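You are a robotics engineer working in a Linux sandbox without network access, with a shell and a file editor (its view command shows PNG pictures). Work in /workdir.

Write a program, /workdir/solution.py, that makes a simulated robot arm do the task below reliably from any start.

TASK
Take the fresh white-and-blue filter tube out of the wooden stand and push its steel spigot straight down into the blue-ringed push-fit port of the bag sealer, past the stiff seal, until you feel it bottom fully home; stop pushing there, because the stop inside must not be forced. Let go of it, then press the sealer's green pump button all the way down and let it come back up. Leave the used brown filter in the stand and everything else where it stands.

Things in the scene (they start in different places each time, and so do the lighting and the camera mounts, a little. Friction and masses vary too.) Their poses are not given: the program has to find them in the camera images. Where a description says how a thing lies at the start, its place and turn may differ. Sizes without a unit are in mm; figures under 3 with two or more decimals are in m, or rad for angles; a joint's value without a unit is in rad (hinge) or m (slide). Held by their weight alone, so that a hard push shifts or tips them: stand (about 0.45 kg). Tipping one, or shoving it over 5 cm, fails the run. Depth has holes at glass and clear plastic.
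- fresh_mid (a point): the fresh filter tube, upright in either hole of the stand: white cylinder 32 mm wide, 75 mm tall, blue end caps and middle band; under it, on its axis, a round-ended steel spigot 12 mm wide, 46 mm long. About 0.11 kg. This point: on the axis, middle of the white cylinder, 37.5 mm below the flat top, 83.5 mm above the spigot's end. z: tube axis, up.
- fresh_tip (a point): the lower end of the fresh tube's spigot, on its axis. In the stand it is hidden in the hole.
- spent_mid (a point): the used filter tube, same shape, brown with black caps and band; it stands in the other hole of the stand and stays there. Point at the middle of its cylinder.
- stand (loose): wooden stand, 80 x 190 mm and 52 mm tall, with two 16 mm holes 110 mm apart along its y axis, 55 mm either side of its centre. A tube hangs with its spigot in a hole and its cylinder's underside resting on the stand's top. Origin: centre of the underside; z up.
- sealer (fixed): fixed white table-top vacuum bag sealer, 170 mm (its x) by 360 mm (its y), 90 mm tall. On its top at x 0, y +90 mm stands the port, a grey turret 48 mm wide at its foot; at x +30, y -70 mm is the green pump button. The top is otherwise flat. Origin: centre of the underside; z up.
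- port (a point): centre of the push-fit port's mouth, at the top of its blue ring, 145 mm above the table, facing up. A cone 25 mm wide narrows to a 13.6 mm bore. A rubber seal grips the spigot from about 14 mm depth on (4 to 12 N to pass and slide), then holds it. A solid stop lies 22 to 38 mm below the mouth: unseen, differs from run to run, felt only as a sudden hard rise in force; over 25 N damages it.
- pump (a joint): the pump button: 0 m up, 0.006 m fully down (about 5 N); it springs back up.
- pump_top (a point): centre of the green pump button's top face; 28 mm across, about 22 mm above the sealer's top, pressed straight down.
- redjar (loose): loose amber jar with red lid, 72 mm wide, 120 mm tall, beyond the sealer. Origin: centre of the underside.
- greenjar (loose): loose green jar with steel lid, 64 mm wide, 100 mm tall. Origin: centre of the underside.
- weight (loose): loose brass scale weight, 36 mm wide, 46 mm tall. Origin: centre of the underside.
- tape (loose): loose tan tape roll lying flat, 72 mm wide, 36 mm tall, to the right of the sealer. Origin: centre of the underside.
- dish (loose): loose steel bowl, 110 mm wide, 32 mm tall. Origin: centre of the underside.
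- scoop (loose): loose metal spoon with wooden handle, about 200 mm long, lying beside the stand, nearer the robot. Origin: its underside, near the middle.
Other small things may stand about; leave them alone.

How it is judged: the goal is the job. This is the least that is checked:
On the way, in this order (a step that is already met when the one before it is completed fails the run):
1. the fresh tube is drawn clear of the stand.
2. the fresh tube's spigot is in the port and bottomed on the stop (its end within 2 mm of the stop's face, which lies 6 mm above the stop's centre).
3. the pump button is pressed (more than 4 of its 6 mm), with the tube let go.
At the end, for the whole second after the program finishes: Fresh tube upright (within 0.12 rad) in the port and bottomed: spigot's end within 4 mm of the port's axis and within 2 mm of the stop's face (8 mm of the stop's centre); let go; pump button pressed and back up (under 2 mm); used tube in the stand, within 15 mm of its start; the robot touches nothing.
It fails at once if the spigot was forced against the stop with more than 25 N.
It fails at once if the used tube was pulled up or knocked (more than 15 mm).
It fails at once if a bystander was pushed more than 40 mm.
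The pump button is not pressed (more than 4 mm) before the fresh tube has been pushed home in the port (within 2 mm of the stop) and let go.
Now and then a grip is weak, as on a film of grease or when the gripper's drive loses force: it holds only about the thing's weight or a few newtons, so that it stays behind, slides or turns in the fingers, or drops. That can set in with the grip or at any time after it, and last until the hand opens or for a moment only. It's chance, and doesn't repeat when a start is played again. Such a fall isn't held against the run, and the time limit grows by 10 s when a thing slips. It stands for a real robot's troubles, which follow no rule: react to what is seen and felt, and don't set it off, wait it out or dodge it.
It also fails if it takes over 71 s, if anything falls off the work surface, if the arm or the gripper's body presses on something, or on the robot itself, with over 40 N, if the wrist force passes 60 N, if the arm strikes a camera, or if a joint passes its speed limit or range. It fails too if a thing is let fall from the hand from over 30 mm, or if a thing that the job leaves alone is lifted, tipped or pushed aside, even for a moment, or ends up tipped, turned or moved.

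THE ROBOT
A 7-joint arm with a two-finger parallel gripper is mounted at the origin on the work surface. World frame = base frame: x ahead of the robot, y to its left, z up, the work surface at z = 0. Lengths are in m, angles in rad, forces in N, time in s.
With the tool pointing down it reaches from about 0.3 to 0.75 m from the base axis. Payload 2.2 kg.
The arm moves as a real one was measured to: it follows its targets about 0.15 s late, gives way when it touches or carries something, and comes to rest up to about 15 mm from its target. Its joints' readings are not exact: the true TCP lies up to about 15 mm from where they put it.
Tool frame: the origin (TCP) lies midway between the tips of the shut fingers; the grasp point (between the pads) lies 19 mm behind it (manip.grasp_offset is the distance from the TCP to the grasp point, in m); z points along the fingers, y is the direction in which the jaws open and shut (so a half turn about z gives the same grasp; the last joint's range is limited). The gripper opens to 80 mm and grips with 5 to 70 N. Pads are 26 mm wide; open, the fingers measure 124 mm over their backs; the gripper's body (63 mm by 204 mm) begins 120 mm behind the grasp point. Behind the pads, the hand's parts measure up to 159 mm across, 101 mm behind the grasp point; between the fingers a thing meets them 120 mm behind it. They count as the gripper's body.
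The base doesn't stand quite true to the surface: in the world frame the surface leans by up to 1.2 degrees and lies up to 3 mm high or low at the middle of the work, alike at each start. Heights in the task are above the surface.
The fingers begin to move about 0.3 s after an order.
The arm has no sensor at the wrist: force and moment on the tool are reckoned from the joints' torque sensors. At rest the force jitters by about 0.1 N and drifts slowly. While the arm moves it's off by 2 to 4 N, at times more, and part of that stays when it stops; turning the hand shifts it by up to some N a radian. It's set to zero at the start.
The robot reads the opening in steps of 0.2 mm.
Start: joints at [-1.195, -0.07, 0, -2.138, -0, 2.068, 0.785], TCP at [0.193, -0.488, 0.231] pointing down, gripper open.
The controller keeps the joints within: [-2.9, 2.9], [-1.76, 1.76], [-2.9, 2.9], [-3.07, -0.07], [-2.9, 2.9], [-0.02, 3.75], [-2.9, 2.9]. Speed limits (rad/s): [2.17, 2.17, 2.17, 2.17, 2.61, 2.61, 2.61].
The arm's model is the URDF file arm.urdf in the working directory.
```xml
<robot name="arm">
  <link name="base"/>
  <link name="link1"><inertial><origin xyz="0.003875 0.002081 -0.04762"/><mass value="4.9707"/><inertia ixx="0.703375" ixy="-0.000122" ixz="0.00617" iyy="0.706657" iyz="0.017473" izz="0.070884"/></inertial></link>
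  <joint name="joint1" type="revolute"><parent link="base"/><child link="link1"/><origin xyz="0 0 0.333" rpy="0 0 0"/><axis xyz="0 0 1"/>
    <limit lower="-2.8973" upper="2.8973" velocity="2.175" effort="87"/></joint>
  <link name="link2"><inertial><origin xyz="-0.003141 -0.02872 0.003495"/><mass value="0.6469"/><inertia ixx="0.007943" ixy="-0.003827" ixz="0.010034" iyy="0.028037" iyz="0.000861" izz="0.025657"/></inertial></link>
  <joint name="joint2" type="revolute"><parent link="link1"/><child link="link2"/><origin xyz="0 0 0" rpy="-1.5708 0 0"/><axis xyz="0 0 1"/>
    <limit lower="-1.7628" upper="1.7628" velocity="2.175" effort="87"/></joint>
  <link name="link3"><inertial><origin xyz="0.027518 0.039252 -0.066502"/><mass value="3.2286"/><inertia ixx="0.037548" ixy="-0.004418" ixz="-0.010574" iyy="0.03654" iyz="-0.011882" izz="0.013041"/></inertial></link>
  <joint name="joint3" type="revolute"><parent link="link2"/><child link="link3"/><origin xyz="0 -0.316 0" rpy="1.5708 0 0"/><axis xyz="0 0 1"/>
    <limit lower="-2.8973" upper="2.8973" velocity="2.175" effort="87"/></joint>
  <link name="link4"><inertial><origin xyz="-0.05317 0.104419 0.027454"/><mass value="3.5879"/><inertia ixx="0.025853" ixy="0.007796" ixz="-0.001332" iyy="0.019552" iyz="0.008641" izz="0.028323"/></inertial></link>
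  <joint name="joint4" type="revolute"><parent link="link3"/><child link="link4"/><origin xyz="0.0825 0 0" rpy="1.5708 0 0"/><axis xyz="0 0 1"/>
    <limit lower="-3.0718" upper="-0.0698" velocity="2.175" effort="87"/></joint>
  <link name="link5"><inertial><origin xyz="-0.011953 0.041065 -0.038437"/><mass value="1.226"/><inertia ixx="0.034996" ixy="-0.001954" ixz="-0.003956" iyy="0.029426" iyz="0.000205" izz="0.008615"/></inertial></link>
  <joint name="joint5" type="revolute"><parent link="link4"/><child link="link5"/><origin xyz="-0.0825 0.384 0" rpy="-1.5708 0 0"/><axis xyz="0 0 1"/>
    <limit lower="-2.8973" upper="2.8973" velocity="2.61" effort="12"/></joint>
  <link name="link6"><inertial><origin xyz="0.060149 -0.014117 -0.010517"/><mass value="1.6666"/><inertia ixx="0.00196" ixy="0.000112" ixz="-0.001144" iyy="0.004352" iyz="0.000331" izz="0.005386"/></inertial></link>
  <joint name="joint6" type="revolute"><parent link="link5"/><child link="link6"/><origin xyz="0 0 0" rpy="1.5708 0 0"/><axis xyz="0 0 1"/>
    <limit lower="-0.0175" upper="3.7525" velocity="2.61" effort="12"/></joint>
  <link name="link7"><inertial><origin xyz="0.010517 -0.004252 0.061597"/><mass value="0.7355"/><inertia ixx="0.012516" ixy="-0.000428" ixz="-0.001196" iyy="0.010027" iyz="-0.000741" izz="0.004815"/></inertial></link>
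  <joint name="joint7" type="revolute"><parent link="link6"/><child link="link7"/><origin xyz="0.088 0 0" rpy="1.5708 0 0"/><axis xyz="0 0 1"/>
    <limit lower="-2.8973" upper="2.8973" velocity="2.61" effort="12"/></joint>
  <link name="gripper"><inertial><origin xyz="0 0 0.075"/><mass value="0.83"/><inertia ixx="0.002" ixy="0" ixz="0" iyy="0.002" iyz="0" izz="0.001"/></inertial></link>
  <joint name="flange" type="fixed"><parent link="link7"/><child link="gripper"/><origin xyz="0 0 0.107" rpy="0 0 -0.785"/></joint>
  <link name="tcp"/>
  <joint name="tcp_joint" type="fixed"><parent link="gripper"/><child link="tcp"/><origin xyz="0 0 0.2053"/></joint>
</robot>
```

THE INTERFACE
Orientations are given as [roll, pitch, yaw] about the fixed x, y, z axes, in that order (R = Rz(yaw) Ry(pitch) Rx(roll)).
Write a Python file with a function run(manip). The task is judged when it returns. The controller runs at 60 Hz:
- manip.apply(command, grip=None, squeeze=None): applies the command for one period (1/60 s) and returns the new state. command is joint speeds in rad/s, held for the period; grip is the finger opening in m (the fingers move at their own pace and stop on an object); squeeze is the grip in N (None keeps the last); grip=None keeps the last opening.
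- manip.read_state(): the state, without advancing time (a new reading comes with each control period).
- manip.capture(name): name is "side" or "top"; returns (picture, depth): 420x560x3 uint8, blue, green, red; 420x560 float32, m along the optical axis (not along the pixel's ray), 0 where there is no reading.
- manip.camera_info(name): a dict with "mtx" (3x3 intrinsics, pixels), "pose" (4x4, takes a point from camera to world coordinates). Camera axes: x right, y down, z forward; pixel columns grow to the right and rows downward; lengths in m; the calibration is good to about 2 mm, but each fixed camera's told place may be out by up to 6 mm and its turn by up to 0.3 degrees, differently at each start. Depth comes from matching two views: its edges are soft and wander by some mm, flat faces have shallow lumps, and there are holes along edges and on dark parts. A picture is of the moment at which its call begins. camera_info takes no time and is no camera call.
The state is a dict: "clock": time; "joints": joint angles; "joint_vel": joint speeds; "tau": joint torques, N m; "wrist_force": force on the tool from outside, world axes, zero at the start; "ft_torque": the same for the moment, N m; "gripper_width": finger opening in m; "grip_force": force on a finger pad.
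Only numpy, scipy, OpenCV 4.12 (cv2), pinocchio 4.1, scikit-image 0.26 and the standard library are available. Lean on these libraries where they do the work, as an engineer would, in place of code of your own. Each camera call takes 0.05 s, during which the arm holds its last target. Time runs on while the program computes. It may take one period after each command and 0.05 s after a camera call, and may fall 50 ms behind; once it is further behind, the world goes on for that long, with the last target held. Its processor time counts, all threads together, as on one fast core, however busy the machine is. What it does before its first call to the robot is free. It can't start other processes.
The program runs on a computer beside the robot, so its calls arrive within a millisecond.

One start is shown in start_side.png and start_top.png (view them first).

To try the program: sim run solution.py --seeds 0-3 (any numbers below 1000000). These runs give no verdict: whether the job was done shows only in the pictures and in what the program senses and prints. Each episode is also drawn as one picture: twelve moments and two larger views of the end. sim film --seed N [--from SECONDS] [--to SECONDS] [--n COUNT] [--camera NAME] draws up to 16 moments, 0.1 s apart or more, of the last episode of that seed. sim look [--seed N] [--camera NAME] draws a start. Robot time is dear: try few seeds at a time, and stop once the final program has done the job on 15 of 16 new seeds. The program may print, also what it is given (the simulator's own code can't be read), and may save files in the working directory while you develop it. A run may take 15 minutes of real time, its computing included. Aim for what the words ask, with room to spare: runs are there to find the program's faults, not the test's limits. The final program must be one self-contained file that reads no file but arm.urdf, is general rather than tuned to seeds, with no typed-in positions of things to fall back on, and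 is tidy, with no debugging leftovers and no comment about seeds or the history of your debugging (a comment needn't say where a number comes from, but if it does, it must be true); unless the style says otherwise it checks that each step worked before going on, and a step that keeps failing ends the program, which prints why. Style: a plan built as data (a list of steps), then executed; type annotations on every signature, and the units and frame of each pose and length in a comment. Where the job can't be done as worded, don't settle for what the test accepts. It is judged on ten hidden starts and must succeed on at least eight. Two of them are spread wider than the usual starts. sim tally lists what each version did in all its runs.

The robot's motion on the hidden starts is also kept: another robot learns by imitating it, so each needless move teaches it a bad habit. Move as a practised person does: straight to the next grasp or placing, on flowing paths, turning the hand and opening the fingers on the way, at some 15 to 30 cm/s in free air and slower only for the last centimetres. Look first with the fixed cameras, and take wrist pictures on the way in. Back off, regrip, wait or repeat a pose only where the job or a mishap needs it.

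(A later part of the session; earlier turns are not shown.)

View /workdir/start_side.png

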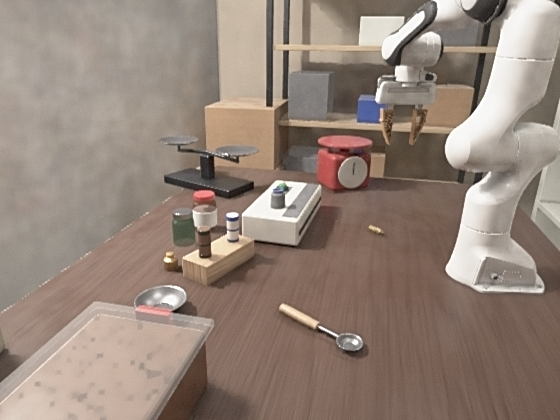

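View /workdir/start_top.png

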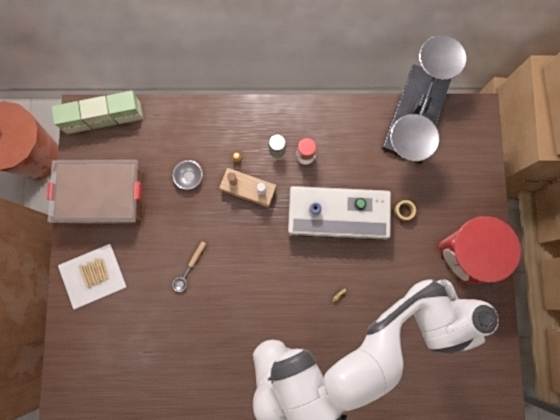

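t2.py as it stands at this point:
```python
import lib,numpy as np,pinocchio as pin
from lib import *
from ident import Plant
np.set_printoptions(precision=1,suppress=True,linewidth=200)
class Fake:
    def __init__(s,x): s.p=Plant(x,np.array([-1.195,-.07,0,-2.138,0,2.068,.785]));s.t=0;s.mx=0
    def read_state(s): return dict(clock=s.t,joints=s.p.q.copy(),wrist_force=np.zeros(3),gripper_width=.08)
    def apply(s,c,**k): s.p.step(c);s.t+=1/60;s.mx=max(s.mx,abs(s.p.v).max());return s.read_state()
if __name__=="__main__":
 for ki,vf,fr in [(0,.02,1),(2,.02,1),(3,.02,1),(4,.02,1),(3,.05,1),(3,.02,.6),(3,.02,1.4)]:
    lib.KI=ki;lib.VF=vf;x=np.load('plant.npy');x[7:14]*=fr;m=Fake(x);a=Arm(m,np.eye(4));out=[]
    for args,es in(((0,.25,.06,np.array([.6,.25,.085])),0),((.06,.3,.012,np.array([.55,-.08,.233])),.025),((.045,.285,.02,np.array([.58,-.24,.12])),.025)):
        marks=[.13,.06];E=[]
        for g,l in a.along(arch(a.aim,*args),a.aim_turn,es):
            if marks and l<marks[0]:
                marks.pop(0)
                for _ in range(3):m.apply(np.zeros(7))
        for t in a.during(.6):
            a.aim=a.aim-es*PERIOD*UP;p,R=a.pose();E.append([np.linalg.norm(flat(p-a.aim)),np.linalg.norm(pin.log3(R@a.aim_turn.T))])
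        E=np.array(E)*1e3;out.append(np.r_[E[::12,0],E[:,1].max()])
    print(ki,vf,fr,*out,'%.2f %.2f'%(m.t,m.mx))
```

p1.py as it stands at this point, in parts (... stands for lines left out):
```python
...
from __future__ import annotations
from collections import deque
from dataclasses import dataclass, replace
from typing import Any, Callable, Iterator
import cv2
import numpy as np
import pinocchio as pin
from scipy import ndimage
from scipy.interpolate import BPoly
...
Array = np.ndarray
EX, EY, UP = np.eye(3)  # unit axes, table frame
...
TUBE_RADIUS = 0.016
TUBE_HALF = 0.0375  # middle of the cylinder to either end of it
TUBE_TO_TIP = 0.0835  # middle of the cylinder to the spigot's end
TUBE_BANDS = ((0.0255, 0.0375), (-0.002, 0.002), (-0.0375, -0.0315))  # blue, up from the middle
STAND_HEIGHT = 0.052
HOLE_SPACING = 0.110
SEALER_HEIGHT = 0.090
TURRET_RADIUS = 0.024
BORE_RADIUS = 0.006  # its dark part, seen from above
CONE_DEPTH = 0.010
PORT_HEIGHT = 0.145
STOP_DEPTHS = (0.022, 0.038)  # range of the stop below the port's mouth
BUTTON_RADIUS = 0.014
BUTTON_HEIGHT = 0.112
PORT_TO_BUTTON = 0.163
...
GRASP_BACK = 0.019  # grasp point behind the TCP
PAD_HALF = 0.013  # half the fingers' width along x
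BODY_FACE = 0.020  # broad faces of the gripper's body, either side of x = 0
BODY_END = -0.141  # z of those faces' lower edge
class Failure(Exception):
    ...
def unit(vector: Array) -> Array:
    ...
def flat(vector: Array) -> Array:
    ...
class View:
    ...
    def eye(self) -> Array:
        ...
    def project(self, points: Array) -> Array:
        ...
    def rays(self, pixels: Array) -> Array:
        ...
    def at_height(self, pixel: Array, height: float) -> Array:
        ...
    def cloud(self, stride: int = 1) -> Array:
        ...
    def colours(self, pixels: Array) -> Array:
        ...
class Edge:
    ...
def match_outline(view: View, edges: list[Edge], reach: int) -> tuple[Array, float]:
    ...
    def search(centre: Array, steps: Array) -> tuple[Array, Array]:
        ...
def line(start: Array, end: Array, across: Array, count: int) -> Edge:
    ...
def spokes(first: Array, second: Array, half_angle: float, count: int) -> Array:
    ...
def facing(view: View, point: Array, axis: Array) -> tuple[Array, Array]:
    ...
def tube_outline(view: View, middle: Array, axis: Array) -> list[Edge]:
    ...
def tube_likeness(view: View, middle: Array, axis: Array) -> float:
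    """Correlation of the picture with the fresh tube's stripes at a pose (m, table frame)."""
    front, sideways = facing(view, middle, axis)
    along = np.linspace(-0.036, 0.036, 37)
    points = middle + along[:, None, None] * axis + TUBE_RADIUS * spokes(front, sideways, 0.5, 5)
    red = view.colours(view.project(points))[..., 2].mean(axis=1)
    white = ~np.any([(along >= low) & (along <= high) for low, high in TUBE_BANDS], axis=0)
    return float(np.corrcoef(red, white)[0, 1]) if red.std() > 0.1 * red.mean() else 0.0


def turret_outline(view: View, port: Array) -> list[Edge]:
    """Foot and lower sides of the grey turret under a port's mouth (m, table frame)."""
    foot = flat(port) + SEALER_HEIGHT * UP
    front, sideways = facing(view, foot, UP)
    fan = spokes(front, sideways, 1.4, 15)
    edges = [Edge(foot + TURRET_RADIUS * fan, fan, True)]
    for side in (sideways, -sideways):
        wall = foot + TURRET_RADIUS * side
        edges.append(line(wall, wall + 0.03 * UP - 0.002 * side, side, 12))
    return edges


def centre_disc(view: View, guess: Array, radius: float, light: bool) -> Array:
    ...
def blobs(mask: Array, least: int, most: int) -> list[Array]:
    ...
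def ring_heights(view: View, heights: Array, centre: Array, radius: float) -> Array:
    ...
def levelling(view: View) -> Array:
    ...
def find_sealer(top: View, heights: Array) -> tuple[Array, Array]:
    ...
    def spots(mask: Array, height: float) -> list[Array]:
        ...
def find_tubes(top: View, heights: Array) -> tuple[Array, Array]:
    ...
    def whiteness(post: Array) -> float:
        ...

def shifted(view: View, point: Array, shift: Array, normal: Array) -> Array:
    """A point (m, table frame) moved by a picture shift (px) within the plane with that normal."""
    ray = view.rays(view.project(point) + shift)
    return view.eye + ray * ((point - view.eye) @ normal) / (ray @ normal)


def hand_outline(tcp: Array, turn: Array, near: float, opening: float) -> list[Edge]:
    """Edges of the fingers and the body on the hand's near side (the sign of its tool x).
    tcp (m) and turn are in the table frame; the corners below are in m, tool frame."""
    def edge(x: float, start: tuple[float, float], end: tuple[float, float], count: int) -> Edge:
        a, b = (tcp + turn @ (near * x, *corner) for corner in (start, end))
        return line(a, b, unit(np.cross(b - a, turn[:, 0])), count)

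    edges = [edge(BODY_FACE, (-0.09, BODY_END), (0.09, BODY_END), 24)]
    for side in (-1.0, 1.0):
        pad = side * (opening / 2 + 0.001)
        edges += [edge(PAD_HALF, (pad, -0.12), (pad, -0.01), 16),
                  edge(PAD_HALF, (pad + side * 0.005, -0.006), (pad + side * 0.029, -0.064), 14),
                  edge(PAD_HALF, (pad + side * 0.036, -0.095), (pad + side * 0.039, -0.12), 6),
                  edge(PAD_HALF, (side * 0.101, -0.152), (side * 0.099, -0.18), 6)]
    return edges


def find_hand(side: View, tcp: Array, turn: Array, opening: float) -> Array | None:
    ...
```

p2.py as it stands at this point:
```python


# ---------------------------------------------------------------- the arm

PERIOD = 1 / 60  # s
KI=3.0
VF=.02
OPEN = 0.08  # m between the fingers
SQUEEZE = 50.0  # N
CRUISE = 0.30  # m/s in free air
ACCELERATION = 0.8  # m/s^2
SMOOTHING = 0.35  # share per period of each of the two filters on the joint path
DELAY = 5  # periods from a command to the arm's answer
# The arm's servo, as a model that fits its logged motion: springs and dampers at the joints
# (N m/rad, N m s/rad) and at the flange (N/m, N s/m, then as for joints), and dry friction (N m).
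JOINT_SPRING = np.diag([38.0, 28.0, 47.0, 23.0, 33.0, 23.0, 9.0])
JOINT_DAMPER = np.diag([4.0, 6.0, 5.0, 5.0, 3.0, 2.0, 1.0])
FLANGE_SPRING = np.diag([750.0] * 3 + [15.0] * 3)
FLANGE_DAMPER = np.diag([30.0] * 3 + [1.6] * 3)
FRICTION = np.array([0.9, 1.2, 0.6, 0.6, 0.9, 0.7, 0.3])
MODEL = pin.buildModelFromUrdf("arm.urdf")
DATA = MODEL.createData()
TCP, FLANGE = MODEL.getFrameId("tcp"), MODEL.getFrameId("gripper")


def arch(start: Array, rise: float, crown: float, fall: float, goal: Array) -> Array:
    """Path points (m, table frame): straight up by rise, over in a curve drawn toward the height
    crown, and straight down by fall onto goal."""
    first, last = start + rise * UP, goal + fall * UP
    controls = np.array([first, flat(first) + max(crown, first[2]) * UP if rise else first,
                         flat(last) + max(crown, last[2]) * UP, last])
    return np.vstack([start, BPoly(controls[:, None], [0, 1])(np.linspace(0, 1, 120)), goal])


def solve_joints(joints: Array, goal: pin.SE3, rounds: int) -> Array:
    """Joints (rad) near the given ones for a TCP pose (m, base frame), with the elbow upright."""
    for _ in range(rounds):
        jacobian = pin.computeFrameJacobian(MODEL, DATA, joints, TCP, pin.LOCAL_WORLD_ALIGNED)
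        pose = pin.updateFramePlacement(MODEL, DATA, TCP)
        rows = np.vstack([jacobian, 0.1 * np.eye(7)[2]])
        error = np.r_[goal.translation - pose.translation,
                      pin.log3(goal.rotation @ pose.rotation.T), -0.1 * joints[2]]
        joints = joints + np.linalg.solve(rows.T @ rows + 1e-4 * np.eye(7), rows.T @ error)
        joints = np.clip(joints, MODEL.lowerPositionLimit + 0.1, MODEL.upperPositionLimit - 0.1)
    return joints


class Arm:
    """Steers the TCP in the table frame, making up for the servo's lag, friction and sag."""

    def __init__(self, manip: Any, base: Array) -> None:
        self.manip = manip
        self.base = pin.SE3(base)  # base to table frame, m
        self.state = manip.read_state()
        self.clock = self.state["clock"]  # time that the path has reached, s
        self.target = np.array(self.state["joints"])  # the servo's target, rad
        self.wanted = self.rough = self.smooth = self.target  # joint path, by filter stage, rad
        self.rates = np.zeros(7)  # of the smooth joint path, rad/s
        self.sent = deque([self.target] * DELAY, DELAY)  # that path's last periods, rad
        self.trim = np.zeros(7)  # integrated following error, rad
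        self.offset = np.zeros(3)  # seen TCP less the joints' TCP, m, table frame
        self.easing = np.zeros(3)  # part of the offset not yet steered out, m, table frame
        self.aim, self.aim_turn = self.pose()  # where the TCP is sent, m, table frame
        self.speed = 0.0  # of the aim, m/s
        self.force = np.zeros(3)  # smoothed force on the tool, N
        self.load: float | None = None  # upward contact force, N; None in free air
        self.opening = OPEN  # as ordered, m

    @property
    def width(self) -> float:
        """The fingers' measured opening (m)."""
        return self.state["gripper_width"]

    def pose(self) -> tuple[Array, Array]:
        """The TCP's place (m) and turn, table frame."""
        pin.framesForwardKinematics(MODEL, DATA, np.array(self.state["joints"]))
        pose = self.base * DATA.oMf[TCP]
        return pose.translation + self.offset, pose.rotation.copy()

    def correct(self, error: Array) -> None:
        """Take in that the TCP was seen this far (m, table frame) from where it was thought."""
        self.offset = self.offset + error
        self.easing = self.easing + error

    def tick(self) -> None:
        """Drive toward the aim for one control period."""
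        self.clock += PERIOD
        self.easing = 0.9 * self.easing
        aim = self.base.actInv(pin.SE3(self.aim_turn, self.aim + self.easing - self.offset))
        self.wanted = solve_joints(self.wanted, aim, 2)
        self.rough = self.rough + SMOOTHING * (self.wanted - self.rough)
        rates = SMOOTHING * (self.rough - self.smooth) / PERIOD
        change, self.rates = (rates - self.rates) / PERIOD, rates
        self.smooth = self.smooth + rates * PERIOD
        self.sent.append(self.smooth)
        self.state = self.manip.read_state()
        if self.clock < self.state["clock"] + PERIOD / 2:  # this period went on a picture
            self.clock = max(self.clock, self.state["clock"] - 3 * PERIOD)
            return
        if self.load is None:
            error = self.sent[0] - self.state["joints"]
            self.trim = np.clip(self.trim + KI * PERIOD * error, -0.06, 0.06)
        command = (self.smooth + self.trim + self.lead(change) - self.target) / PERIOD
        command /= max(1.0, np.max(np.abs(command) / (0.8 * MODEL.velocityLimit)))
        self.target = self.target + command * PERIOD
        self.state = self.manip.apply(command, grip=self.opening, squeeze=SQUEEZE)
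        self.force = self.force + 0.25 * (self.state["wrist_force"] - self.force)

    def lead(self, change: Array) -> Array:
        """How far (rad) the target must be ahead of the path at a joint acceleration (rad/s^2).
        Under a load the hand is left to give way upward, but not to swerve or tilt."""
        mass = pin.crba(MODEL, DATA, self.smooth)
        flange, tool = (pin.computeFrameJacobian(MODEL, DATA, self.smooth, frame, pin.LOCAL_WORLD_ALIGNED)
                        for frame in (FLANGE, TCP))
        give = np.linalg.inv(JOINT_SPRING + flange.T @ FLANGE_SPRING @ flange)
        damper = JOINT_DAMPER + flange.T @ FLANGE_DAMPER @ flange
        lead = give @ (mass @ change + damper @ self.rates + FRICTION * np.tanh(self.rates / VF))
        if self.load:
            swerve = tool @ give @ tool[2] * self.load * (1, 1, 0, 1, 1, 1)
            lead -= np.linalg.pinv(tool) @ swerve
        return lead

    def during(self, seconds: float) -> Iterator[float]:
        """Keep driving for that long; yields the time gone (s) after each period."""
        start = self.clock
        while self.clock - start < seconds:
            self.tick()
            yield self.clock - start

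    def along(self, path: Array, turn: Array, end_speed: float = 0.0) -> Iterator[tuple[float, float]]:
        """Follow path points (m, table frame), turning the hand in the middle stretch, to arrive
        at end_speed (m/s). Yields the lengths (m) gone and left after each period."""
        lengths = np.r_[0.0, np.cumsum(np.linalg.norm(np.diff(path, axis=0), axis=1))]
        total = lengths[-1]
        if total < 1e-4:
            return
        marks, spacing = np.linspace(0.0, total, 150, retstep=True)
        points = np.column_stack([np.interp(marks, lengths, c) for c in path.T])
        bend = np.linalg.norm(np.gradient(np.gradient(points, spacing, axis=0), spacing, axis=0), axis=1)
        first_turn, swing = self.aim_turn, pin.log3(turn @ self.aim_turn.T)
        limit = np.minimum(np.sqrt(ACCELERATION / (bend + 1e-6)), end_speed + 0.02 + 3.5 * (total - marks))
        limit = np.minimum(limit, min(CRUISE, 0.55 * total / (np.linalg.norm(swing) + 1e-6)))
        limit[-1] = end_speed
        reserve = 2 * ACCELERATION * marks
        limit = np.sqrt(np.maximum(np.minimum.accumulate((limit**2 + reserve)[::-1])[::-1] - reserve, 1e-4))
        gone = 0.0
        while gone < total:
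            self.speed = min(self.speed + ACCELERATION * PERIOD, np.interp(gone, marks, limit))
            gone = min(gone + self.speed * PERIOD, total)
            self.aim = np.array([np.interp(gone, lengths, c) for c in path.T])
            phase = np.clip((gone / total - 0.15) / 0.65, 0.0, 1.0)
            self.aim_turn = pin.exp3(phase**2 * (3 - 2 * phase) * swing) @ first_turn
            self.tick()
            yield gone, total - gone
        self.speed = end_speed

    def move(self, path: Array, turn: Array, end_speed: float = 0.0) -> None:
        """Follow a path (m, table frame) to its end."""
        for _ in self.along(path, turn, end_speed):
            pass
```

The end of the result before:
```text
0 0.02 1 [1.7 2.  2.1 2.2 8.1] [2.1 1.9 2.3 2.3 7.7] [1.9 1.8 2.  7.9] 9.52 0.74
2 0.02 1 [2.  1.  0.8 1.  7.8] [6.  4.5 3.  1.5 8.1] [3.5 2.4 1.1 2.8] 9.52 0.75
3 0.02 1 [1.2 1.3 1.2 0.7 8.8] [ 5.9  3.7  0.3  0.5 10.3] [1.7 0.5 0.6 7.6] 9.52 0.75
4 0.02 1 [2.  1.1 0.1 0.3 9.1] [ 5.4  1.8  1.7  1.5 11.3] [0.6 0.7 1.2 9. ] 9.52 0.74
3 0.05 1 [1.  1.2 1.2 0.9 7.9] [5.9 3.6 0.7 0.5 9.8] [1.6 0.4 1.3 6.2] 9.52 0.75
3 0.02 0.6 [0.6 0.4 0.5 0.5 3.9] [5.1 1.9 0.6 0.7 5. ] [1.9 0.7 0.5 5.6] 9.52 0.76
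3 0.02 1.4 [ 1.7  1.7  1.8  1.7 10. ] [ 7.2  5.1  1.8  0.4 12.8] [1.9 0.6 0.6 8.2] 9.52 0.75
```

```bash
cd /workdir; sed -i 's/^DELAY = 5 .*/DELAY = 7  # periods of path kept, the oldest being where the arm should be by now/' p2.py; cat p1.py p2.py > lib.py; python3 t2.py
```

View /workdir/pics/film_13_0.png

```text
0 0.02 1 [1.7 2.  2.1 2.2 8.1] [2.1 1.9 2.3 2.3 7.7] [1.9 1.8 2.  7.9] 9.52 0.74
2 0.02 1 [0.9 0.6 0.6 0.8 2.4] [1.9 1.5 1.3 0.7 2.1] [1.1 0.9 0.7 1.1] 9.52 0.74
3 0.02 1 [0.9 0.5 0.6 1.  2.9] [1.8 1.4 1.  0.3 3.4] [0.7 0.5 0.4 1.9] 9.52 0.74
4 0.02 1 [1.1 0.6 1.2 1.6 4. ] [1.6 1.2 0.6 0.1 4.2] [0.1 0.1 0.3 2.3] 9.52 0.74
3 0.05 1 [0.6 0.9 1.8 2.  5.9] [2.3 1.8 1.4 0.3 3. ] [1.1 0.7 1.2 4.4] 9.52 0.74
3 0.02 0.6 [0.5 0.6 0.7 0.8 2.7] [2.2 1.7 0.8 0.7 2.4] [1.1 0.8 0.3 3.9] 9.52 0.74
3 0.02 1.4 [1.3 0.7 0.6 0.9 3.8] [3.4 2.2 1.2 0.3 6.3] [0.6 0.5 0.7 2.3] 9.52 0.74
```

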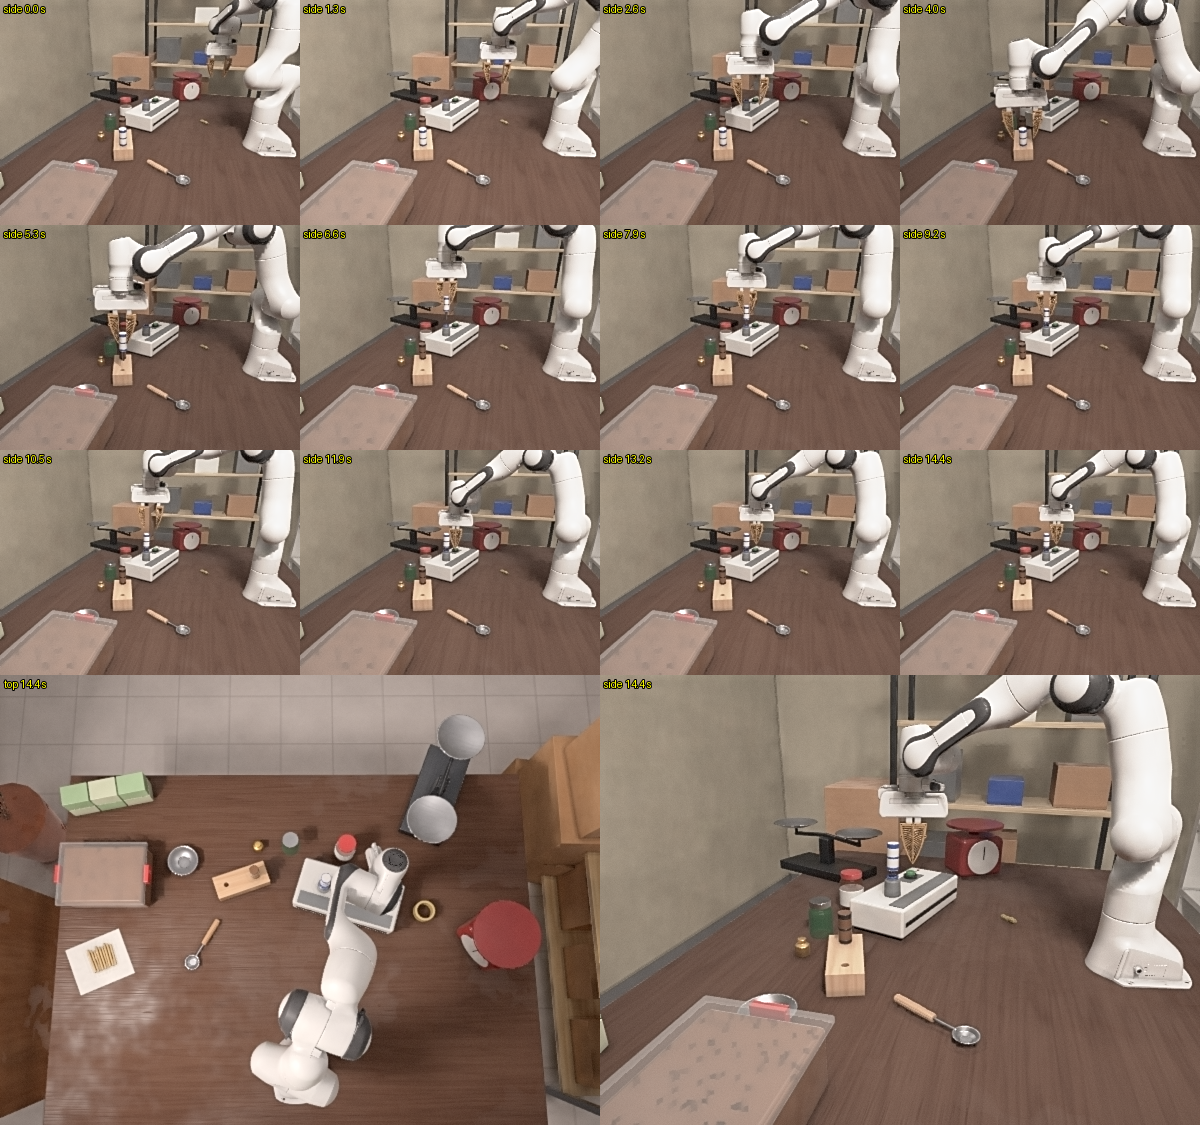

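```bash
cd /workdir; sed -i '/^KI=3.0/d;/^VF=.02/d;s/KI \* PERIOD/2.5 * PERIOD/;s/self.rates \/ VF/self.rates \/ 0.02/' p2.py
cat > p3.py <<'E'


# ---------------------------------------------------------------- the job

APPROACH_OPENING = 0.066  # m between the fingers on the way to the tube
GRASP_ABOVE = 0.006  # m from the tube's middle up to the grasp point
TRIES = 4  # failures of one step that end the program


class Job:
    """What is known of the scene. Points are in m in the table frame unless noted."""

    def __init__(self, manip: Any) -> None:
        self.manip = manip
        self.cameras = {name: np.array(manip.camera_info(name)["pose"]) for name in ("top", "side")}
        self.arm: Arm
        self.port: Array  # centre of the mouth
        self.button: Array  # centre of the top
        self.used: Array  # middle of the used tube
        self.rest: Array  # middle of the fresh tube in the stand
        self.middle: Array  # middle of the fresh tube where it was last seen out of the hand
        self.axis = UP  # its axis there, toward its top
        self.held_middle = np.zeros(3)  # the same two while it is held, tool frame
        self.held_axis = -UP

    def look(self, name: str) -> View:
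        picture, depth = self.manip.capture(name)
        return View(picture, depth, np.array(self.manip.camera_info(name)["mtx"]), self.cameras[name])

    def held(self) -> tuple[Array, Array]:
        """The held tube's middle (m) and axis, table frame."""
        tcp, turn = self.arm.pose()
        return tcp + turn @ self.held_middle, turn @ self.held_axis

    def depth(self) -> float:
        """How far (m) the held tube's tip is below the port's mouth."""
        return self.port[2] + TUBE_TO_TIP - self.held()[0][2]

    def watch_hand(self) -> bool:
        """Correct the TCP's place from a side picture; whether the hand was seen."""
        tcp, turn = self.arm.pose()
        seen = find_hand(self.look("side"), tcp, turn, self.arm.width)
        if seen is not None:
            self.arm.correct(seen - tcp)
        print('  hand %.2f'%self.arm.clock, seen is not None and (seen-tcp)*1e3) #DBG
        return seen is not None

    def watch_tube(self) -> Array | None:
        """How far (m, table frame) a side picture shows the held tube from where it should be."""
        middle, axis = self.held()
        seen = find_upright(self.look("side"), middle, axis, 12)
        print('  tube %.2f'%self.arm.clock, seen is not None and (seen-middle)*1e3, '%.1f %.1f'%(self.arm.width*1e3,self.arm.state['grip_force'])) #DBG
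        return None if seen is None else seen - middle

    def note_slide(self, rise: float) -> None:
        """Take in that the tube sits higher in the fingers by rise (m)."""
        self.held_middle = self.held_middle + rise * self.held_axis

    def to_camera(self, point: Array) -> Array:
        """Level unit vector from a point (m, table frame) toward the side camera."""
        return unit(flat(self.cameras["side"][:3, 3] - point))

    def broadside(self, point: Array) -> Array:
        """The hand pointing down over a point (m, table frame), both fingers in the side view."""
        away = -self.to_camera(point)
        return np.column_stack([away, np.cross(away, UP), -UP])


def survey(job: Job) -> None:
    """Find the things from above, and tie that view to the side view by the tube and the turret."""
    top = job.look("top")
    top.pose = levelling(top) @ top.pose
    heights = np.nan_to_num(top.cloud()[..., 2])
    port, button = find_sealer(top, heights)
    fresh, used = find_tubes(top, heights)
    side = job.look("side")
    base = levelling(side)
    side.pose = base @ side.pose
    seen = find_upright(side, fresh, UP, 16)
    if seen is None:
        raise Failure("the side view does not confirm the fresh tube")
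    tie = side.at_height(side.project(seen), fresh[2]) - fresh
    foot = flat(port + tie) + SEALER_HEIGHT * UP
    shift, _ = match_outline(side, turret_outline(side, foot), 4)
    beside = flat(shifted(side, foot, shift, facing(side, foot, UP)[0]) - foot)
    top.pose[:3, 3] += tie
    job.cameras = {"top": top.pose, "side": side.pose}
    job.port, job.button = port + tie + beside, button + tie + beside
    job.used = used + tie
    job.rest = job.middle = fresh + tie
    job.arm = Arm(job.manip, base)
    job.manip.arm=job.arm;job.manip.job=job;print('  scene',job.rest*1e3,job.port*1e3,tie*1e3,beside*1e3) #DBG


def take_tube(job: Job) -> None:
    """Come down around the tube, steering by the side view, and close on it."""
    arm = job.arm
    turn = job.broadside(job.middle)
    goal = job.middle + GRASP_ABOVE * job.axis + GRASP_BACK * turn[:, 2]
    arm.opening = APPROACH_OPENING
    looks, seen = [0.16, 0.11, 0.075], False  # m before the goal
    for _, left in arm.along(arch(arm.aim, 0.0, 0.25, 0.07, goal), turn):
        if looks and left < looks[0]:
            looks.pop(0)
            seen |= job.watch_hand()
            if not looks and not seen:
                raise Failure("the hand was not seen on its way to the tube")
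        if left < 0.012:
            arm.opening = 0.0
    close_on_tube(job)


def close_on_tube(job: Job) -> None:
    """Grip, and note where the tube sits in the hand."""
    arm = job.arm
    arm.opening = 0.0
    widths: deque[float] = deque(maxlen=4)
    for _ in arm.during(1.5):
        widths.append(arm.width)
        if len(widths) == 4 and arm.width < 2 * TUBE_RADIUS + 0.002 and np.ptp(widths) < 0.0005:
            break
    if abs(arm.width - 2 * TUBE_RADIUS) > 0.008:
        raise Failure(f"the fingers closed to {arm.width * 1000:.0f} mm, not on the tube")
    tcp, turn = arm.pose()
    job.held_middle, job.held_axis = turn.T @ (job.middle - tcp), turn.T @ job.axis
    print('  grip %.2f'%arm.clock,job.held_middle*1e3,job.held_axis*1e3,arm.force,arm.state['grip_force']) #DBG


def regrip(job: Job, rise: float) -> None:
    """Open just clear of the standing tube, shift the hand up by rise (m), and grip afresh."""
    arm = job.arm
    job.middle, job.axis = job.held()
    arm.opening = 2 * TUBE_RADIUS + 0.01
    for _ in arm.during(1.0):
        if arm.width > 2 * TUBE_RADIUS + 0.002:
            break
    arm.opening = 0.0
    arm.shift(rise * UP)
    close_on_tube(job)


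def carry_tube(job: Job) -> None:
    """Draw the tube up and bring its tip over the port, watching that it comes along."""
    arm = job.arm
    turn = job.broadside(job.port)
    goal = job.port + (TUBE_TO_TIP + 0.006) * UP - turn @ job.held_middle
    looks, drawn, seen = [0.12, 0.055, 0.02], False, False  # m before the goal
    for gone, left in arm.along(arch(arm.aim, 0.06, goal[2] + 0.07, 0.014, goal), turn, 0.03):
        if arm.width < TUBE_RADIUS:
            raise Failure("the tube is no longer in the fingers")
        if not drawn and gone > 0.05:
            drawn, error = True, job.watch_tube()
            if error is not None and error[2] < -0.005:
                raise Failure("the tube stayed behind")
        if looks and left < looks[0]:
            looks.pop(0)
            error = job.watch_tube()
            if error is not None:
                seen = True
                arm.correct(error)
            if not looks and not seen:
                raise Failure("the tube is not upright in the fingers")


def push_home(job: Job) -> None:
    """Push down through the seal until the force rises well above what the seal took."""
    arm = job.arm
    free = [arm.force]  # readings before contact, N
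    record: list[tuple[float, float]] = []  # depth (m) and push (N), period by period
    slid, next_look = 0.0, 0.019  # m
    for i,t in enumerate(arm.during(8.0)):
        depth = job.depth()
        if depth < 0.0:
            free.append(arm.force)
        force = arm.force - np.mean(free, axis=0)
        arm.load = max(force[2], 0.0) if depth > 0.003 else None
        record.append((depth, force[2]))
        seal = max((push for at, push in record if at < depth - 0.003), default=0.0)
        if i%8==0 and VERB: print('  %.2f'%t,(job.held()[0]-TUBE_TO_TIP*job.held()[1]-job.port)*1e3,force) #DBG
        if force[2] > np.clip(seal + 6.0, 16.0, 19.0):
            break
        if depth > next_look:
            error = job.watch_tube()
            if error is not None and error[2] > 0.003:
                job.note_slide(error[2])
                slid += error[2]
            next_look = job.depth() + 0.006
        if slid > 0.008 or job.depth() > STOP_DEPTHS[1] + 0.006:
            raise Failure("the tube slides in the fingers")
        comply = 0.003 * flat(force - np.clip(force, -2.0, 2.0))
        arm.aim = arm.aim + (comply - np.interp(force[2], [6.0, 14.0], [0.03, 0.015]) * UP) * PERIOD
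    else:
        raise Failure("no stop was felt")
    print('  PUSH %.2f'%arm.clock,(job.held()[0]-TUBE_TO_TIP*job.held()[1]-job.port)*1e3,force,'seal %.1f'%seal) #DBG
    if depth < STOP_DEPTHS[0] - 0.003:
        raise Failure(f"the spigot stuck {depth * 1000:.0f} mm deep")


def let_go(job: Job) -> None:
    """Stop pushing and open the fingers."""
    arm = job.arm
    job.middle, job.axis = job.held()
    arm.opening = 0.055
    arm.ease_off()
    for _ in arm.during(1.5):
        if arm.width > 2 * TUBE_RADIUS + 0.006:
            print('  free',(job.held()[0]-job.middle)*1e3,arm.force) #DBG
            return
    raise Failure("the fingers did not open")


def press_pump(job: Job) -> None:
    """Rise clear of the tube, shut the fingers on the way, and press the button to its end."""
    arm = job.arm
    clear = job.middle[2] + TUBE_HALF + 0.008
    rise = clear - arm.aim[2]
    for gone, _ in arm.along(arch(arm.aim, rise, clear + 0.04, 0.02, job.button + 0.012 * UP), arm.aim_turn, 0.03):
        if gone > rise:
            arm.opening = 0.0
    free=[arm.force]
    for i,t in enumerate(arm.during(3.0)):
        height = arm.pose()[0][2] - job.button[2]
        if height > 0.008:
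            free.append(arm.force)
        force = arm.force - np.mean(free, axis=0)
        arm.load = max(force[2], 0.0) if height < 0.006 else None
        if i%4==0 and VERB: print('  %.2f'%t,(arm.pose()[0]-job.button)*1e3,force) #DBG
        if force[2] > 12.0:
            break
        arm.aim = arm.aim - 0.03 * PERIOD * UP
    print('  PRESS',(arm.pose()[0]-job.button)*1e3,force);job.look('side') #DBG
    arm.ease_off()
    arm.shift(0.04 * UP)
    s=find_upright(job.look('side'),job.middle,UP,6);print('  final',s is not None and (s-job.middle)*1e3) #DBG

def run(manip):
    job=Job(manip)
    try:
        for f in (survey,take_tube,carry_tube,push_home,let_go,press_pump): f(job)
    except Failure as e:
        print('FAIL',e)
        for _ in job.arm.during(1): pass
E
cat >> p2.py <<'E'

    def shift(self, by: Array) -> None:
        """Move in a straight line (m, table frame)."""
        self.move(np.array([self.aim, self.aim + by]), self.aim_turn)

    def ease_off(self) -> None:
        """Take the push away without moving the hand."""
        start, end, load = self.aim, self.pose()[0], self.load or 0.0
        for gone in self.during(0.25):
            left = max(0.0, 1.0 - gone / 0.2)
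            self.aim, self.load = end + left * (start - end), left * load
        self.load, self.speed = None, 0.0
E
python3 - <<'E'
s=open('p1.py').read()
s=s.replace('def hand_outline','''def find_upright(side: View, guess: Array, axis: Array, reach: int) -> Array | None:
    """The standing fresh tube's middle (m, table frame) within reach px of a guess, or None."""
    shift, _ = match_outline(side, tube_outline(side, guess, axis), reach)
    middle = shifted(side, guess, shift, facing(side, guess, axis)[0])
    return middle if tube_likeness(side, middle, axis) > 0.5 else None


def hand_outline''')
s=s.replace('''def turret_outline(view: View, port: Array) -> list[Edge]:
    """Foot and lower sides of the grey turret under a port's mouth (m, table frame)."""
    foot = flat(port) + SEALER_HEIGHT * UP
''','''def turret_outline(view: View, foot: Array) -> list[Edge]:
    """Foot and lower sides of the port's grey turret (foot: its centre, m, table frame)."""
''')
s=s.replace('''stripes at a pose (m, table frame)."""''','''stripes at a pose (m, table frame).
    Only the upper part counts, since the used tube may hide the rest."""''').replace("np.linspace(-0.036, 0.036, 37)","np.linspace(-0.007, 0.041, 33)")
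open('p1.py','w').write(s)
E
sed -i '1i np.set_printoptions(precision=1,suppress=True,linewidth=200)' wrap.py
cat > mk.sh <<'E'
( cat p1.py p2.py p3.py; echo "VERB=${1:-0}"; cat wrap.py $2 ) > dev.py
cat p1.py p2.py p3.py | grep -v '#DBG' > solution.py
E
sh mk.sh 1; sim run dev.py --seeds 1-3
```

```text
seed 1: stopped at 0.12 s: the program stopped with an error, or used up its computing time (0.12 s)
  peaks (forces smoothed over 0.04 s; joint_speed as a share of its limit): {'wrist_N': 0.04, 'joint_speed': 0.0}
  printed:
    Traceback (most recent call last):
      File "/workdir/dev.py", line 738, in run
        try: _run(w)
             ~~~~^^^
      File "/workdir/dev.py", line 719, in run
        for f in (survey,take_tube,carry_tube,push_home,let_go,press_pump): f(job)
                                                                            ~^^^^^
      File "/workdir/dev.py", line 582, in take_tube
        for _, left in arm.along(arch(arm.aim, 0.0, 0.25, 0.07, goal), turn):
                       ~~~~~~~~~^^^^^^^^^^^^^^^^^^^^^^^^^^^^^^^^^^^^^^^^^^^^
      File "/workdir/dev.py", line 461, in along
        self.tick()
        ~~~~~~~~~^^
      File "/workdir/dev.py", line 414, in tick
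        self.state = self.manip.apply(command, grip=self.opening, squeeze=SQUEEZE)
                     ~~~~~~~~~~~~~~~~^^^^^^^^^^^^^^^^^^^^^^^^^^^^^^^^^^^^^^^^^^^^^
      File "/workdir/dev.py", line 733, in apply
        s.log.append((st,np.array(c),k,a and (a.aim.copy(),a.due.copy(),a.pose()[0],a.trim.copy(),a.force.copy())));return st
                                                           ^^^^^
    AttributeError: 'Arm' object has no attribute 'due'
    key 0.23495
      scene [617.3 242.   89.5] [517.2 -41.1 145. ] [  4.7 -17.3   0. ] [2.3 0.5 0. ]
seed 2: stopped at 0.12 s: the program stopped with an error, or used up its computing time (0.12 s)
  peaks (forces smoothed over 0.04 s; joint_speed as a share of its limit): {'wrist_N': 0.04, 'joint_speed': 0.0}
  printed:
    Traceback (most recent call last):
      File "/workdir/dev.py", line 738, in run
        try: _run(w)
             ~~~~^^^
      File "/workdir/dev.py", line 719, in run
        for f in (survey,take_tube,carry_tube,push_home,let_go,press_pump): f(job)
                                                                            ~^^^^^
      File "/workdir/dev.py", line 582, in take_tube
        for _, left in arm.along(arch(arm.aim, 0.0, 0.25, 0.07, goal), turn):
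                       ~~~~~~~~~^^^^^^^^^^^^^^^^^^^^^^^^^^^^^^^^^^^^^^^^^^^^
      File "/workdir/dev.py", line 461, in along
        self.tick()
        ~~~~~~~~~^^
      File "/workdir/dev.py", line 414, in tick
        self.state = self.manip.apply(command, grip=self.opening, squeeze=SQUEEZE)
                     ~~~~~~~~~~~~~~~~^^^^^^^^^^^^^^^^^^^^^^^^^^^^^^^^^^^^^^^^^^^^^
      File "/workdir/dev.py", line 733, in apply
        s.log.append((st,np.array(c),k,a and (a.aim.copy(),a.due.copy(),a.pose()[0],a.trim.copy(),a.force.copy())));return st
                                                           ^^^^^
    AttributeError: 'Arm' object has no attribute 'due'
    key 0.24643
      scene [491.2 284.4  89.5] [575.  -99.4 145. ] [0.8 2.3 0. ] [-0.5 -0.1  0. ]
seed 3: stopped at 0.12 s: the program stopped with an error, or used up its computing time (0.12 s)
  peaks (forces smoothed over 0.04 s; joint_speed as a share of its limit): {'wrist_N': 0.04, 'joint_speed': 0.0}
  printed:
    Traceback (most recent call last):
      File "/workdir/dev.py", line 738, in run
        try: _run(w)
             ~~~~^^^
      File "/workdir/dev.py", line 719, in run
        for f in (survey,take_tube,carry_tube,push_home,let_go,press_pump): f(job)
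                                                                            ~^^^^^
      File "/workdir/dev.py", line 582, in take_tube
        for _, left in arm.along(arch(arm.aim, 0.0, 0.25, 0.07, goal), turn):
                       ~~~~~~~~~^^^^^^^^^^^^^^^^^^^^^^^^^^^^^^^^^^^^^^^^^^^^
      File "/workdir/dev.py", line 461, in along
        self.tick()
        ~~~~~~~~~^^
      File "/workdir/dev.py", line 414, in tick
        self.state = self.manip.apply(command, grip=self.opening, squeeze=SQUEEZE)
                     ~~~~~~~~~~~~~~~~^^^^^^^^^^^^^^^^^^^^^^^^^^^^^^^^^^^^^^^^^^^^^
      File "/workdir/dev.py", line 733, in apply
        s.log.append((st,np.array(c),k,a and (a.aim.copy(),a.due.copy(),a.pose()[0],a.trim.copy(),a.force.copy())));return st
                                                           ^^^^^
    AttributeError: 'Arm' object has no attribute 'due'
    key 0.25947
      scene [551.2 338.2  89.5] [ 575.5 -109.5  145. ] [4.3 6.2 0. ] [-4.2 -1.1  0. ]
3 run
```

```bash
cd /workdir; sed -i 's/a.due.copy()/a.offset.copy()/' wrap.py; sh mk.sh 1; sim run dev.py --seeds 1-3
```

```text
seed 1: ran (7.12 s)
  peaks (forces smoothed over 0.04 s; joint_speed as a share of its limit): {'wrist_N': 3.15, 'joint_speed': 0.4}
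  printed:
    key 0.23495
      scene [617.3 242.   89.5] [517.2 -41.1 145. ] [  4.7 -17.3   0. ] [2.3 0.5 0. ]
      hand 2.87 [  0.7  -3.1 -11.2]
      hand 3.03 [-0.4 -0.6 -1.4]
      hand 3.22 [0.2 0.8 0.2]
      grip 4.45 [ -0.3  -0.5 -11.3] [    1.9     2.  -1000. ] [ 0.4  1.4 -0.3] 49.89378081832456
      tube 4.80 [-3.4 -1.3 -5.7] 27.9 50.0
    FAIL the tube stayed behind
seed 2: ran (14.52 s)
  peaks (forces smoothed over 0.04 s; joint_speed as a share of its limit): {'wrist_N': 19.35, 'joint_speed': 0.38}
  printed:
    key 0.24643
      scene [491.2 284.4  89.5] [575.  -99.4 145. ] [0.8 2.3 0. ] [-0.5 -0.1  0. ]
      hand 2.82 [ 3.8  3.6 -9.7]
      hand 2.98 [ 0.6 -0.2 -0.1]
      hand 3.17 [-1.1  0.1 -1. ]
      grip 4.38 [ -0.6  -0.3 -11.4] [    2.5     1.7 -1000. ] [ 1.8 -1.6  3.5] 49.97460650280118
      tube 4.73 [-1.6 -0.4 -0.9] 29.3 50.0
      tube 5.98 [ 3.8  0.9 -1.3] 29.3 50.0
      tube 6.22 [0.5 0.1 0. ] 29.3 50.0
      tube 6.42 [ 0.4  0.1 -0.1] 29.3 50.0
      0.02 [ 0.5  1.2 13.5] [ 0.1 -0.1 -0.1]
      0.15 [0.  1.5 6.2] [0.5 0.  0.3]
      0.28 [-0.5  1.6  2.8] [-0.5  0.6  0.6]
      0.42 [-0.5  1.6 -0.8] [-1.2 -0.5  0.5]
      0.55 [-0.1  1.5 -5.1] [-2.   0.2  1.4]
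      0.68 [ 1.5 -0.  -7.4] [-2.1 -1.9  2.3]
      0.82 [ 2.3 -1.1 -8.8] [-1.4 -1.7  3.8]
      0.95 [  1.   -1.9 -11.4] [-1.7 -3.5  4.3]
      1.08 [  1.   -3.4 -16.1] [-0.8 -3.9  4.9]
      1.22 [  1.1  -3.6 -17.1] [-1.6 -2.3  7.5]
      1.35 [  1.1  -3.6 -17.5] [-1.4 -2.8 10.7]
      1.48 [  1.   -3.6 -17.7] [-1.  -2.5 12.7]
      tube 8.23 [0.5 0.1 0.4] 29.3 50.0
      1.62 [  0.8  -3.6 -20.6] [-0.6 -1.7 11.9]
      1.75 [  1.   -3.6 -24.3] [-0.2 -1.4 13.3]
      1.88 [  0.9  -3.6 -24.4] [ 0.5 -1.6 14.5]
      2.02 [  0.8  -3.6 -24.5] [ 0.7 -1.8 15.8]
      2.15 [  0.8  -3.6 -24.5] [ 0.7 -2.  17.3]
      2.28 [  0.7  -3.6 -24.6] [ 0.9 -2.  19. ]
      PUSH 8.95 [  0.7  -3.6 -24.6] [ 0.9 -2.  19. ] seal 13.2
      free [0.  0.3 0.3] [ 0.7 -1.5  1. ]
      0.02 [ 0.3  1.4 21.8] [0.  0.  0.1]
      0.08 [ 0.   1.5 17.5] [-0.1  0.4 -0.2]
      0.15 [-0.2  1.6 14.6] [-0.5 -0.2  0.3]
      0.22 [-0.3  1.7 12.2] [-0.1  0.1  1. ]
      0.28 [-0.3  1.6  9.8] [-0.4 -0.6  0.3]
      0.35 [-0.1  1.6  7.4] [-0.7 -0.5  0.3]
      0.42 [0.  1.4 5. ] [-0.2 -1.1 -0.1]
      0.48 [0.2 1.3 2.7] [-0.4 -0.3 -0.5]
      0.55 [0.3 1.3 1. ] [-0.6  0.9  0.3]
      0.62 [0.3 1.3 0.1] [-0.2  0.1  1.4]
      0.68 [ 0.2  1.3 -0.7] [0.4 0.1 2.7]
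      0.75 [ 0.2  1.3 -1.6] [1.1 0.2 4. ]
      0.82 [ 0.2  1.3 -2.7] [1.  0.3 4.4]
      0.88 [ 0.2  1.3 -4. ] [0.6 0.4 6.3]
      0.95 [ 0.3  1.2 -4.1] [-0.2  0.9  9.5]
      1.02 [ 0.2  1.3 -4.2] [-0.2  1.  10.4]
      1.08 [ 0.1  1.3 -4.3] [ 0.1  1.  11. ]
      1.15 [ 0.   1.4 -4.4] [ 0.5  0.9 11.8]
      PRESS [ 0.   1.4 -4.5] [ 0.5  0.9 12.1]
      final [0.6 0.2 1.1]
seed 3: ran (14.7 s)
  peaks (forces smoothed over 0.04 s; joint_speed as a share of its limit): {'wrist_N': 16.26, 'joint_speed': 0.38}
  printed:
    key 0.25947
      scene [551.2 338.2  89.5] [ 575.5 -109.5  145. ] [4.3 6.2 0. ] [-4.2 -1.1  0. ]
      hand 3.05 [-0.2 -0.1 -3.9]
      hand 3.23 [-0.3  0.6 -1.8]
      hand 3.42 [-1.2 -0.  -1.9]
      grip 4.63 [ -0.4  -0.5 -11.5] [    4.1     1.8 -1000. ] [-1.2 -1.4  0.3] 49.935083677992225
      tube 4.98 [-2.5 -0.9 -0.3] 29.3 49.9
      tube 6.42 [2.6 0.7 3.5] 29.3 49.9
      tube 6.63 [-0.3 -0.1  0.3] 29.3 49.9
      tube 6.83 [0.3 0.1 0.3] 29.3 49.9
      0.02 [-0.1  2.1 12.9] [ 0.1  0.  -0.2]
      0.15 [-0.2  2.3  6. ] [0.6 0.3 0.2]
      0.28 [-0.5  2.4  2.9] [-0.8  0.1  0.3]
      0.42 [-0.2  2.4 -0.5] [-0.6 -0.5  0.3]
      0.55 [ 2.5  1.  -2.8] [ 0.7 -2.1  2.6]
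      0.68 [ 4.5 -0.6 -4.9] [ 0.5 -2.   3.8]
      0.82 [ 4.  -2.9 -7.4] [ 1.  -3.3  5.4]
      0.95 [  2.7  -4.4 -10.9] [ 1.  -3.8  5.1]
      1.08 [  3.   -5.7 -16. ] [ 0.3 -4.3  5.6]
      1.22 [  3.2  -5.8 -17.1] [ 0.3 -3.4  7.9]
      1.35 [  3.   -5.7 -18.2] [ 0.6 -3.   9. ]
      tube 8.50 [-1.7 -0.4  0.1] 29.3 50.0
      1.48 [  3.   -5.7 -21.4] [ 1.  -1.6  8.5]
      1.62 [  3.1  -5.7 -25. ] [ 0.9 -1.1  9.5]
      tube 8.73 [-1.  -0.3  0.2] 29.3 50.0
      1.75 [  3.2  -5.7 -26.8] [ 0.3 -0.9 11.2]
      1.88 [  3.1  -5.6 -26.9] [ 0.1 -0.8 14.1]
      2.02 [  3.   -5.6 -27. ] [ 0.4 -0.7 15.6]
      PUSH 9.15 [  3.   -5.6 -27. ] [ 0.4 -0.8 16. ] seal 9.0
      free [-0.8 -0.1 -0. ] [-0.1 -0.6 -0.8]
      0.02 [-0.1  0.8 21.1] [ 0.1 -0.1 -0. ]
      0.08 [-0.4  0.9 17. ] [-0.1  0.4  0.3]
      0.15 [-0.6  1.  14.3] [-0.4  0.2  0.3]
      0.22 [-0.6  1.1 12.1] [-0.5  0.4 -0.1]
      0.28 [-0.6  1.   9.7] [-0.2  0.2  0.5]
      0.35 [-0.5  0.9  7.3] [-0.2  0.2  1.1]
      0.42 [-0.4  0.7  4.9] [-0.2 -0.1  0.5]
      0.48 [-0.2  0.4  2.7] [-0.2 -0.2  1.1]
      0.55 [-0.2  0.4  1.2] [-0.4 -0.   2.1]
      0.62 [-0.3  0.5  0.4] [0.  0.4 2.5]
      0.68 [-0.3  0.5 -0.3] [0.8 0.9 3.3]
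      0.75 [-0.3  0.5 -1.2] [0.3 1.  3.9]
      0.82 [-0.3  0.5 -2.5] [0.3 0.4 4.5]
      0.88 [-0.2  0.5 -3.7] [0.3 1.  6.6]
      0.95 [-0.2  0.5 -3.7] [-0.5  1.4  8.9]
      1.02 [-0.2  0.5 -3.8] [-0.4  1.3 10. ]
      1.08 [-0.4  0.6 -3.9] [-0.   1.  10.9]
      1.15 [-0.4  0.6 -4.1] [ 0.2  0.7 12.2]
      PRESS [-0.4  0.6 -4.1] [ 0.2  0.7 12.2]
      final [-0.9 -0.2  0.9]
seed 1 drawn, picture: /workdir/pics/film_19_1.png
seed 2 drawn, picture: /workdir/pics/film_19_2.png
seed 3 drawn, picture: /workdir/pics/film_19_3.png
3 run
```

```bash
cd /workdir; cat > lg.py <<'E'
import pickle,sys,numpy as np
np.set_printoptions(precision=1,suppress=True,linewidth=200)
_,log,_=pickle.load(open(f'd/r_{sys.argv[1]}.pkl','rb'))
for st,c,k,a in log[::int(sys.argv[4])]:
    if float(sys.argv[2])<st['clock']<float(sys.argv[3]): print('%.2f'%st['clock'],a[0]*1e3,a[2]*1e3,st['wrist_force'],'%.1f %.1f'%(st['gripper_width']*1e3,st['grip_force']),k['grip'])
E
python3 lg.py 0.23495 3.7 6.2 4; sim film --seed 1 --from 4.4 --to 6.6 --n 12 --camera side
```

```text
3.73 [617.3 242.   84.7] [617.8 241.3  94.6] [ 1.5  1.8 -1. ] 66.0 0.0 0.0
3.80 [617.3 242.   81.8] [617.8 241.4  90.2] [ 0.4  3.1 -0.8] 66.0 0.0 0.0
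3.87 [617.3 242.   79.6] [617.6 241.4  87. ] [0.  1.4 0.7] 66.0 0.0 0.0
3.93 [617.3 242.   78.1] [617.4 241.4  84.5] [2.1 1.6 1.9] 66.0 0.0 0.0
4.00 [617.3 242.   77. ] [617.2 241.4  82.4] [-0.   1.4  0.1] 65.7 0.0 0.0
4.07 [617.3 242.   76.5] [617.1 241.4  80.6] [ 0.3  2.5 -0.4] 61.3 0.0 0.0
4.13 [617.3 242.   76.5] [617.  241.4  79.2] [ 1.3  1.  -0.7] 55.1 0.0 0.0
4.20 [617.3 242.   76.5] [616.8 241.4  78.2] [ 0.8  0.9 -0.2] 48.6 0.0 0.0
4.27 [617.3 242.   76.5] [616.7 241.4  78. ] [0.8 1.2 0. ] 42.0 0.0 0.0
4.33 [617.3 242.   76.5] [616.6 241.4  78. ] [ 0.8  1.7 -0.1] 35.3 0.8 0.0
4.40 [617.3 242.   76.5] [616.9 241.5  78.2] [-0.6  1.1  2.7] 29.3 50.3 0.0
4.47 [617.3 242.   76.7] [616.9 241.5  78.2] [ 0.4  1.1 -1.5] 29.3 49.9 0.0
4.53 [617.3 242.   79.8] [616.9 241.5  78.2] [ 0.5  0.9 -0.6] 29.3 49.9 0.0
4.60 [617.3 242.   86.5] [617.  241.6  78.2] [-0.1  0.7 -2.5] 29.3 49.9 0.0
4.67 [617.3 242.   96.7] [617.5 241.8  78.9] [-0.5  1.5 -3. ] 30.2 10.8 0.0
4.73 [617.3 242.  110.5] [618.3 242.1  81.7] [ 0.7  1.5 -3.4] 30.4 8.8 0.0
4.80 [617.3 242.  127.8] [619.  242.5  88.4] [ 2.   1.8 -3.9] 27.9 50.0 0.0
4.92 [617.3 242.  127.8] [619.9 243.1 111.4] [ 0.3  0.9 -2.4] 27.9 50.0 0.0
4.98 [617.3 242.  127.8] [619.6 243.1 124.7] [ 0.2 -0.3  1.8] 27.9 50.0 0.0
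5.05 [617.3 242.  127.8] [618.7 242.9 129.7] [0.5 2.  0.2] 27.9 50.0 0.0
5.12 [617.3 242.  127.8] [618.3 242.8 129.8] [1.8 2.7 0. ] 27.9 50.0 0.0
5.18 [617.3 242.  127.8] [617.1 242.3 128.4] [0.6 2.1 0. ] 27.9 50.0 0.0
5.25 [617.3 242.  127.8] [616.  241.8 127.3] [ 1.1  3.1 -0.8] 27.9 50.0 0.0
5.32 [617.3 242.  127.8] [615.5 241.7 126.7] [ 1.3  2.8 -0.5] 27.9 50.0 0.0
5.38 [617.3 242.  127.8] [615.5 241.6 126.7] [ 1.4  2.7 -0.2] 27.9 50.0 0.0
5.45 [617.3 242.  127.8] [615.5 241.6 126.7] [1.  2.1 0.1] 27.9 50.0 0.0
5.52 [617.3 242.  127.8] [615.5 241.5 126.7] [ 1.2  2.3 -0.1] 27.9 50.0 0.0
5.58 [617.3 242.  127.8] [615.6 241.4 126.7] [ 0.9  2.  -0.1] 27.9 50.0 0.0
5.65 [617.3 242.  127.8] [615.6 241.3 126.7] [ 0.2  2.2 -0.4] 27.9 50.0 0.0
5.72 [617.3 242.  127.8] [615.7 241.2 126.7] [ 0.2  1.9 -0.2] 27.9 50.0 0.0
5.78 [617.3 242.  127.8] [615.7 241.1 126.7] [0.4 1.5 0. ] 27.9 50.0 0.0
picture: /workdir/pics/part_0_1.png
```

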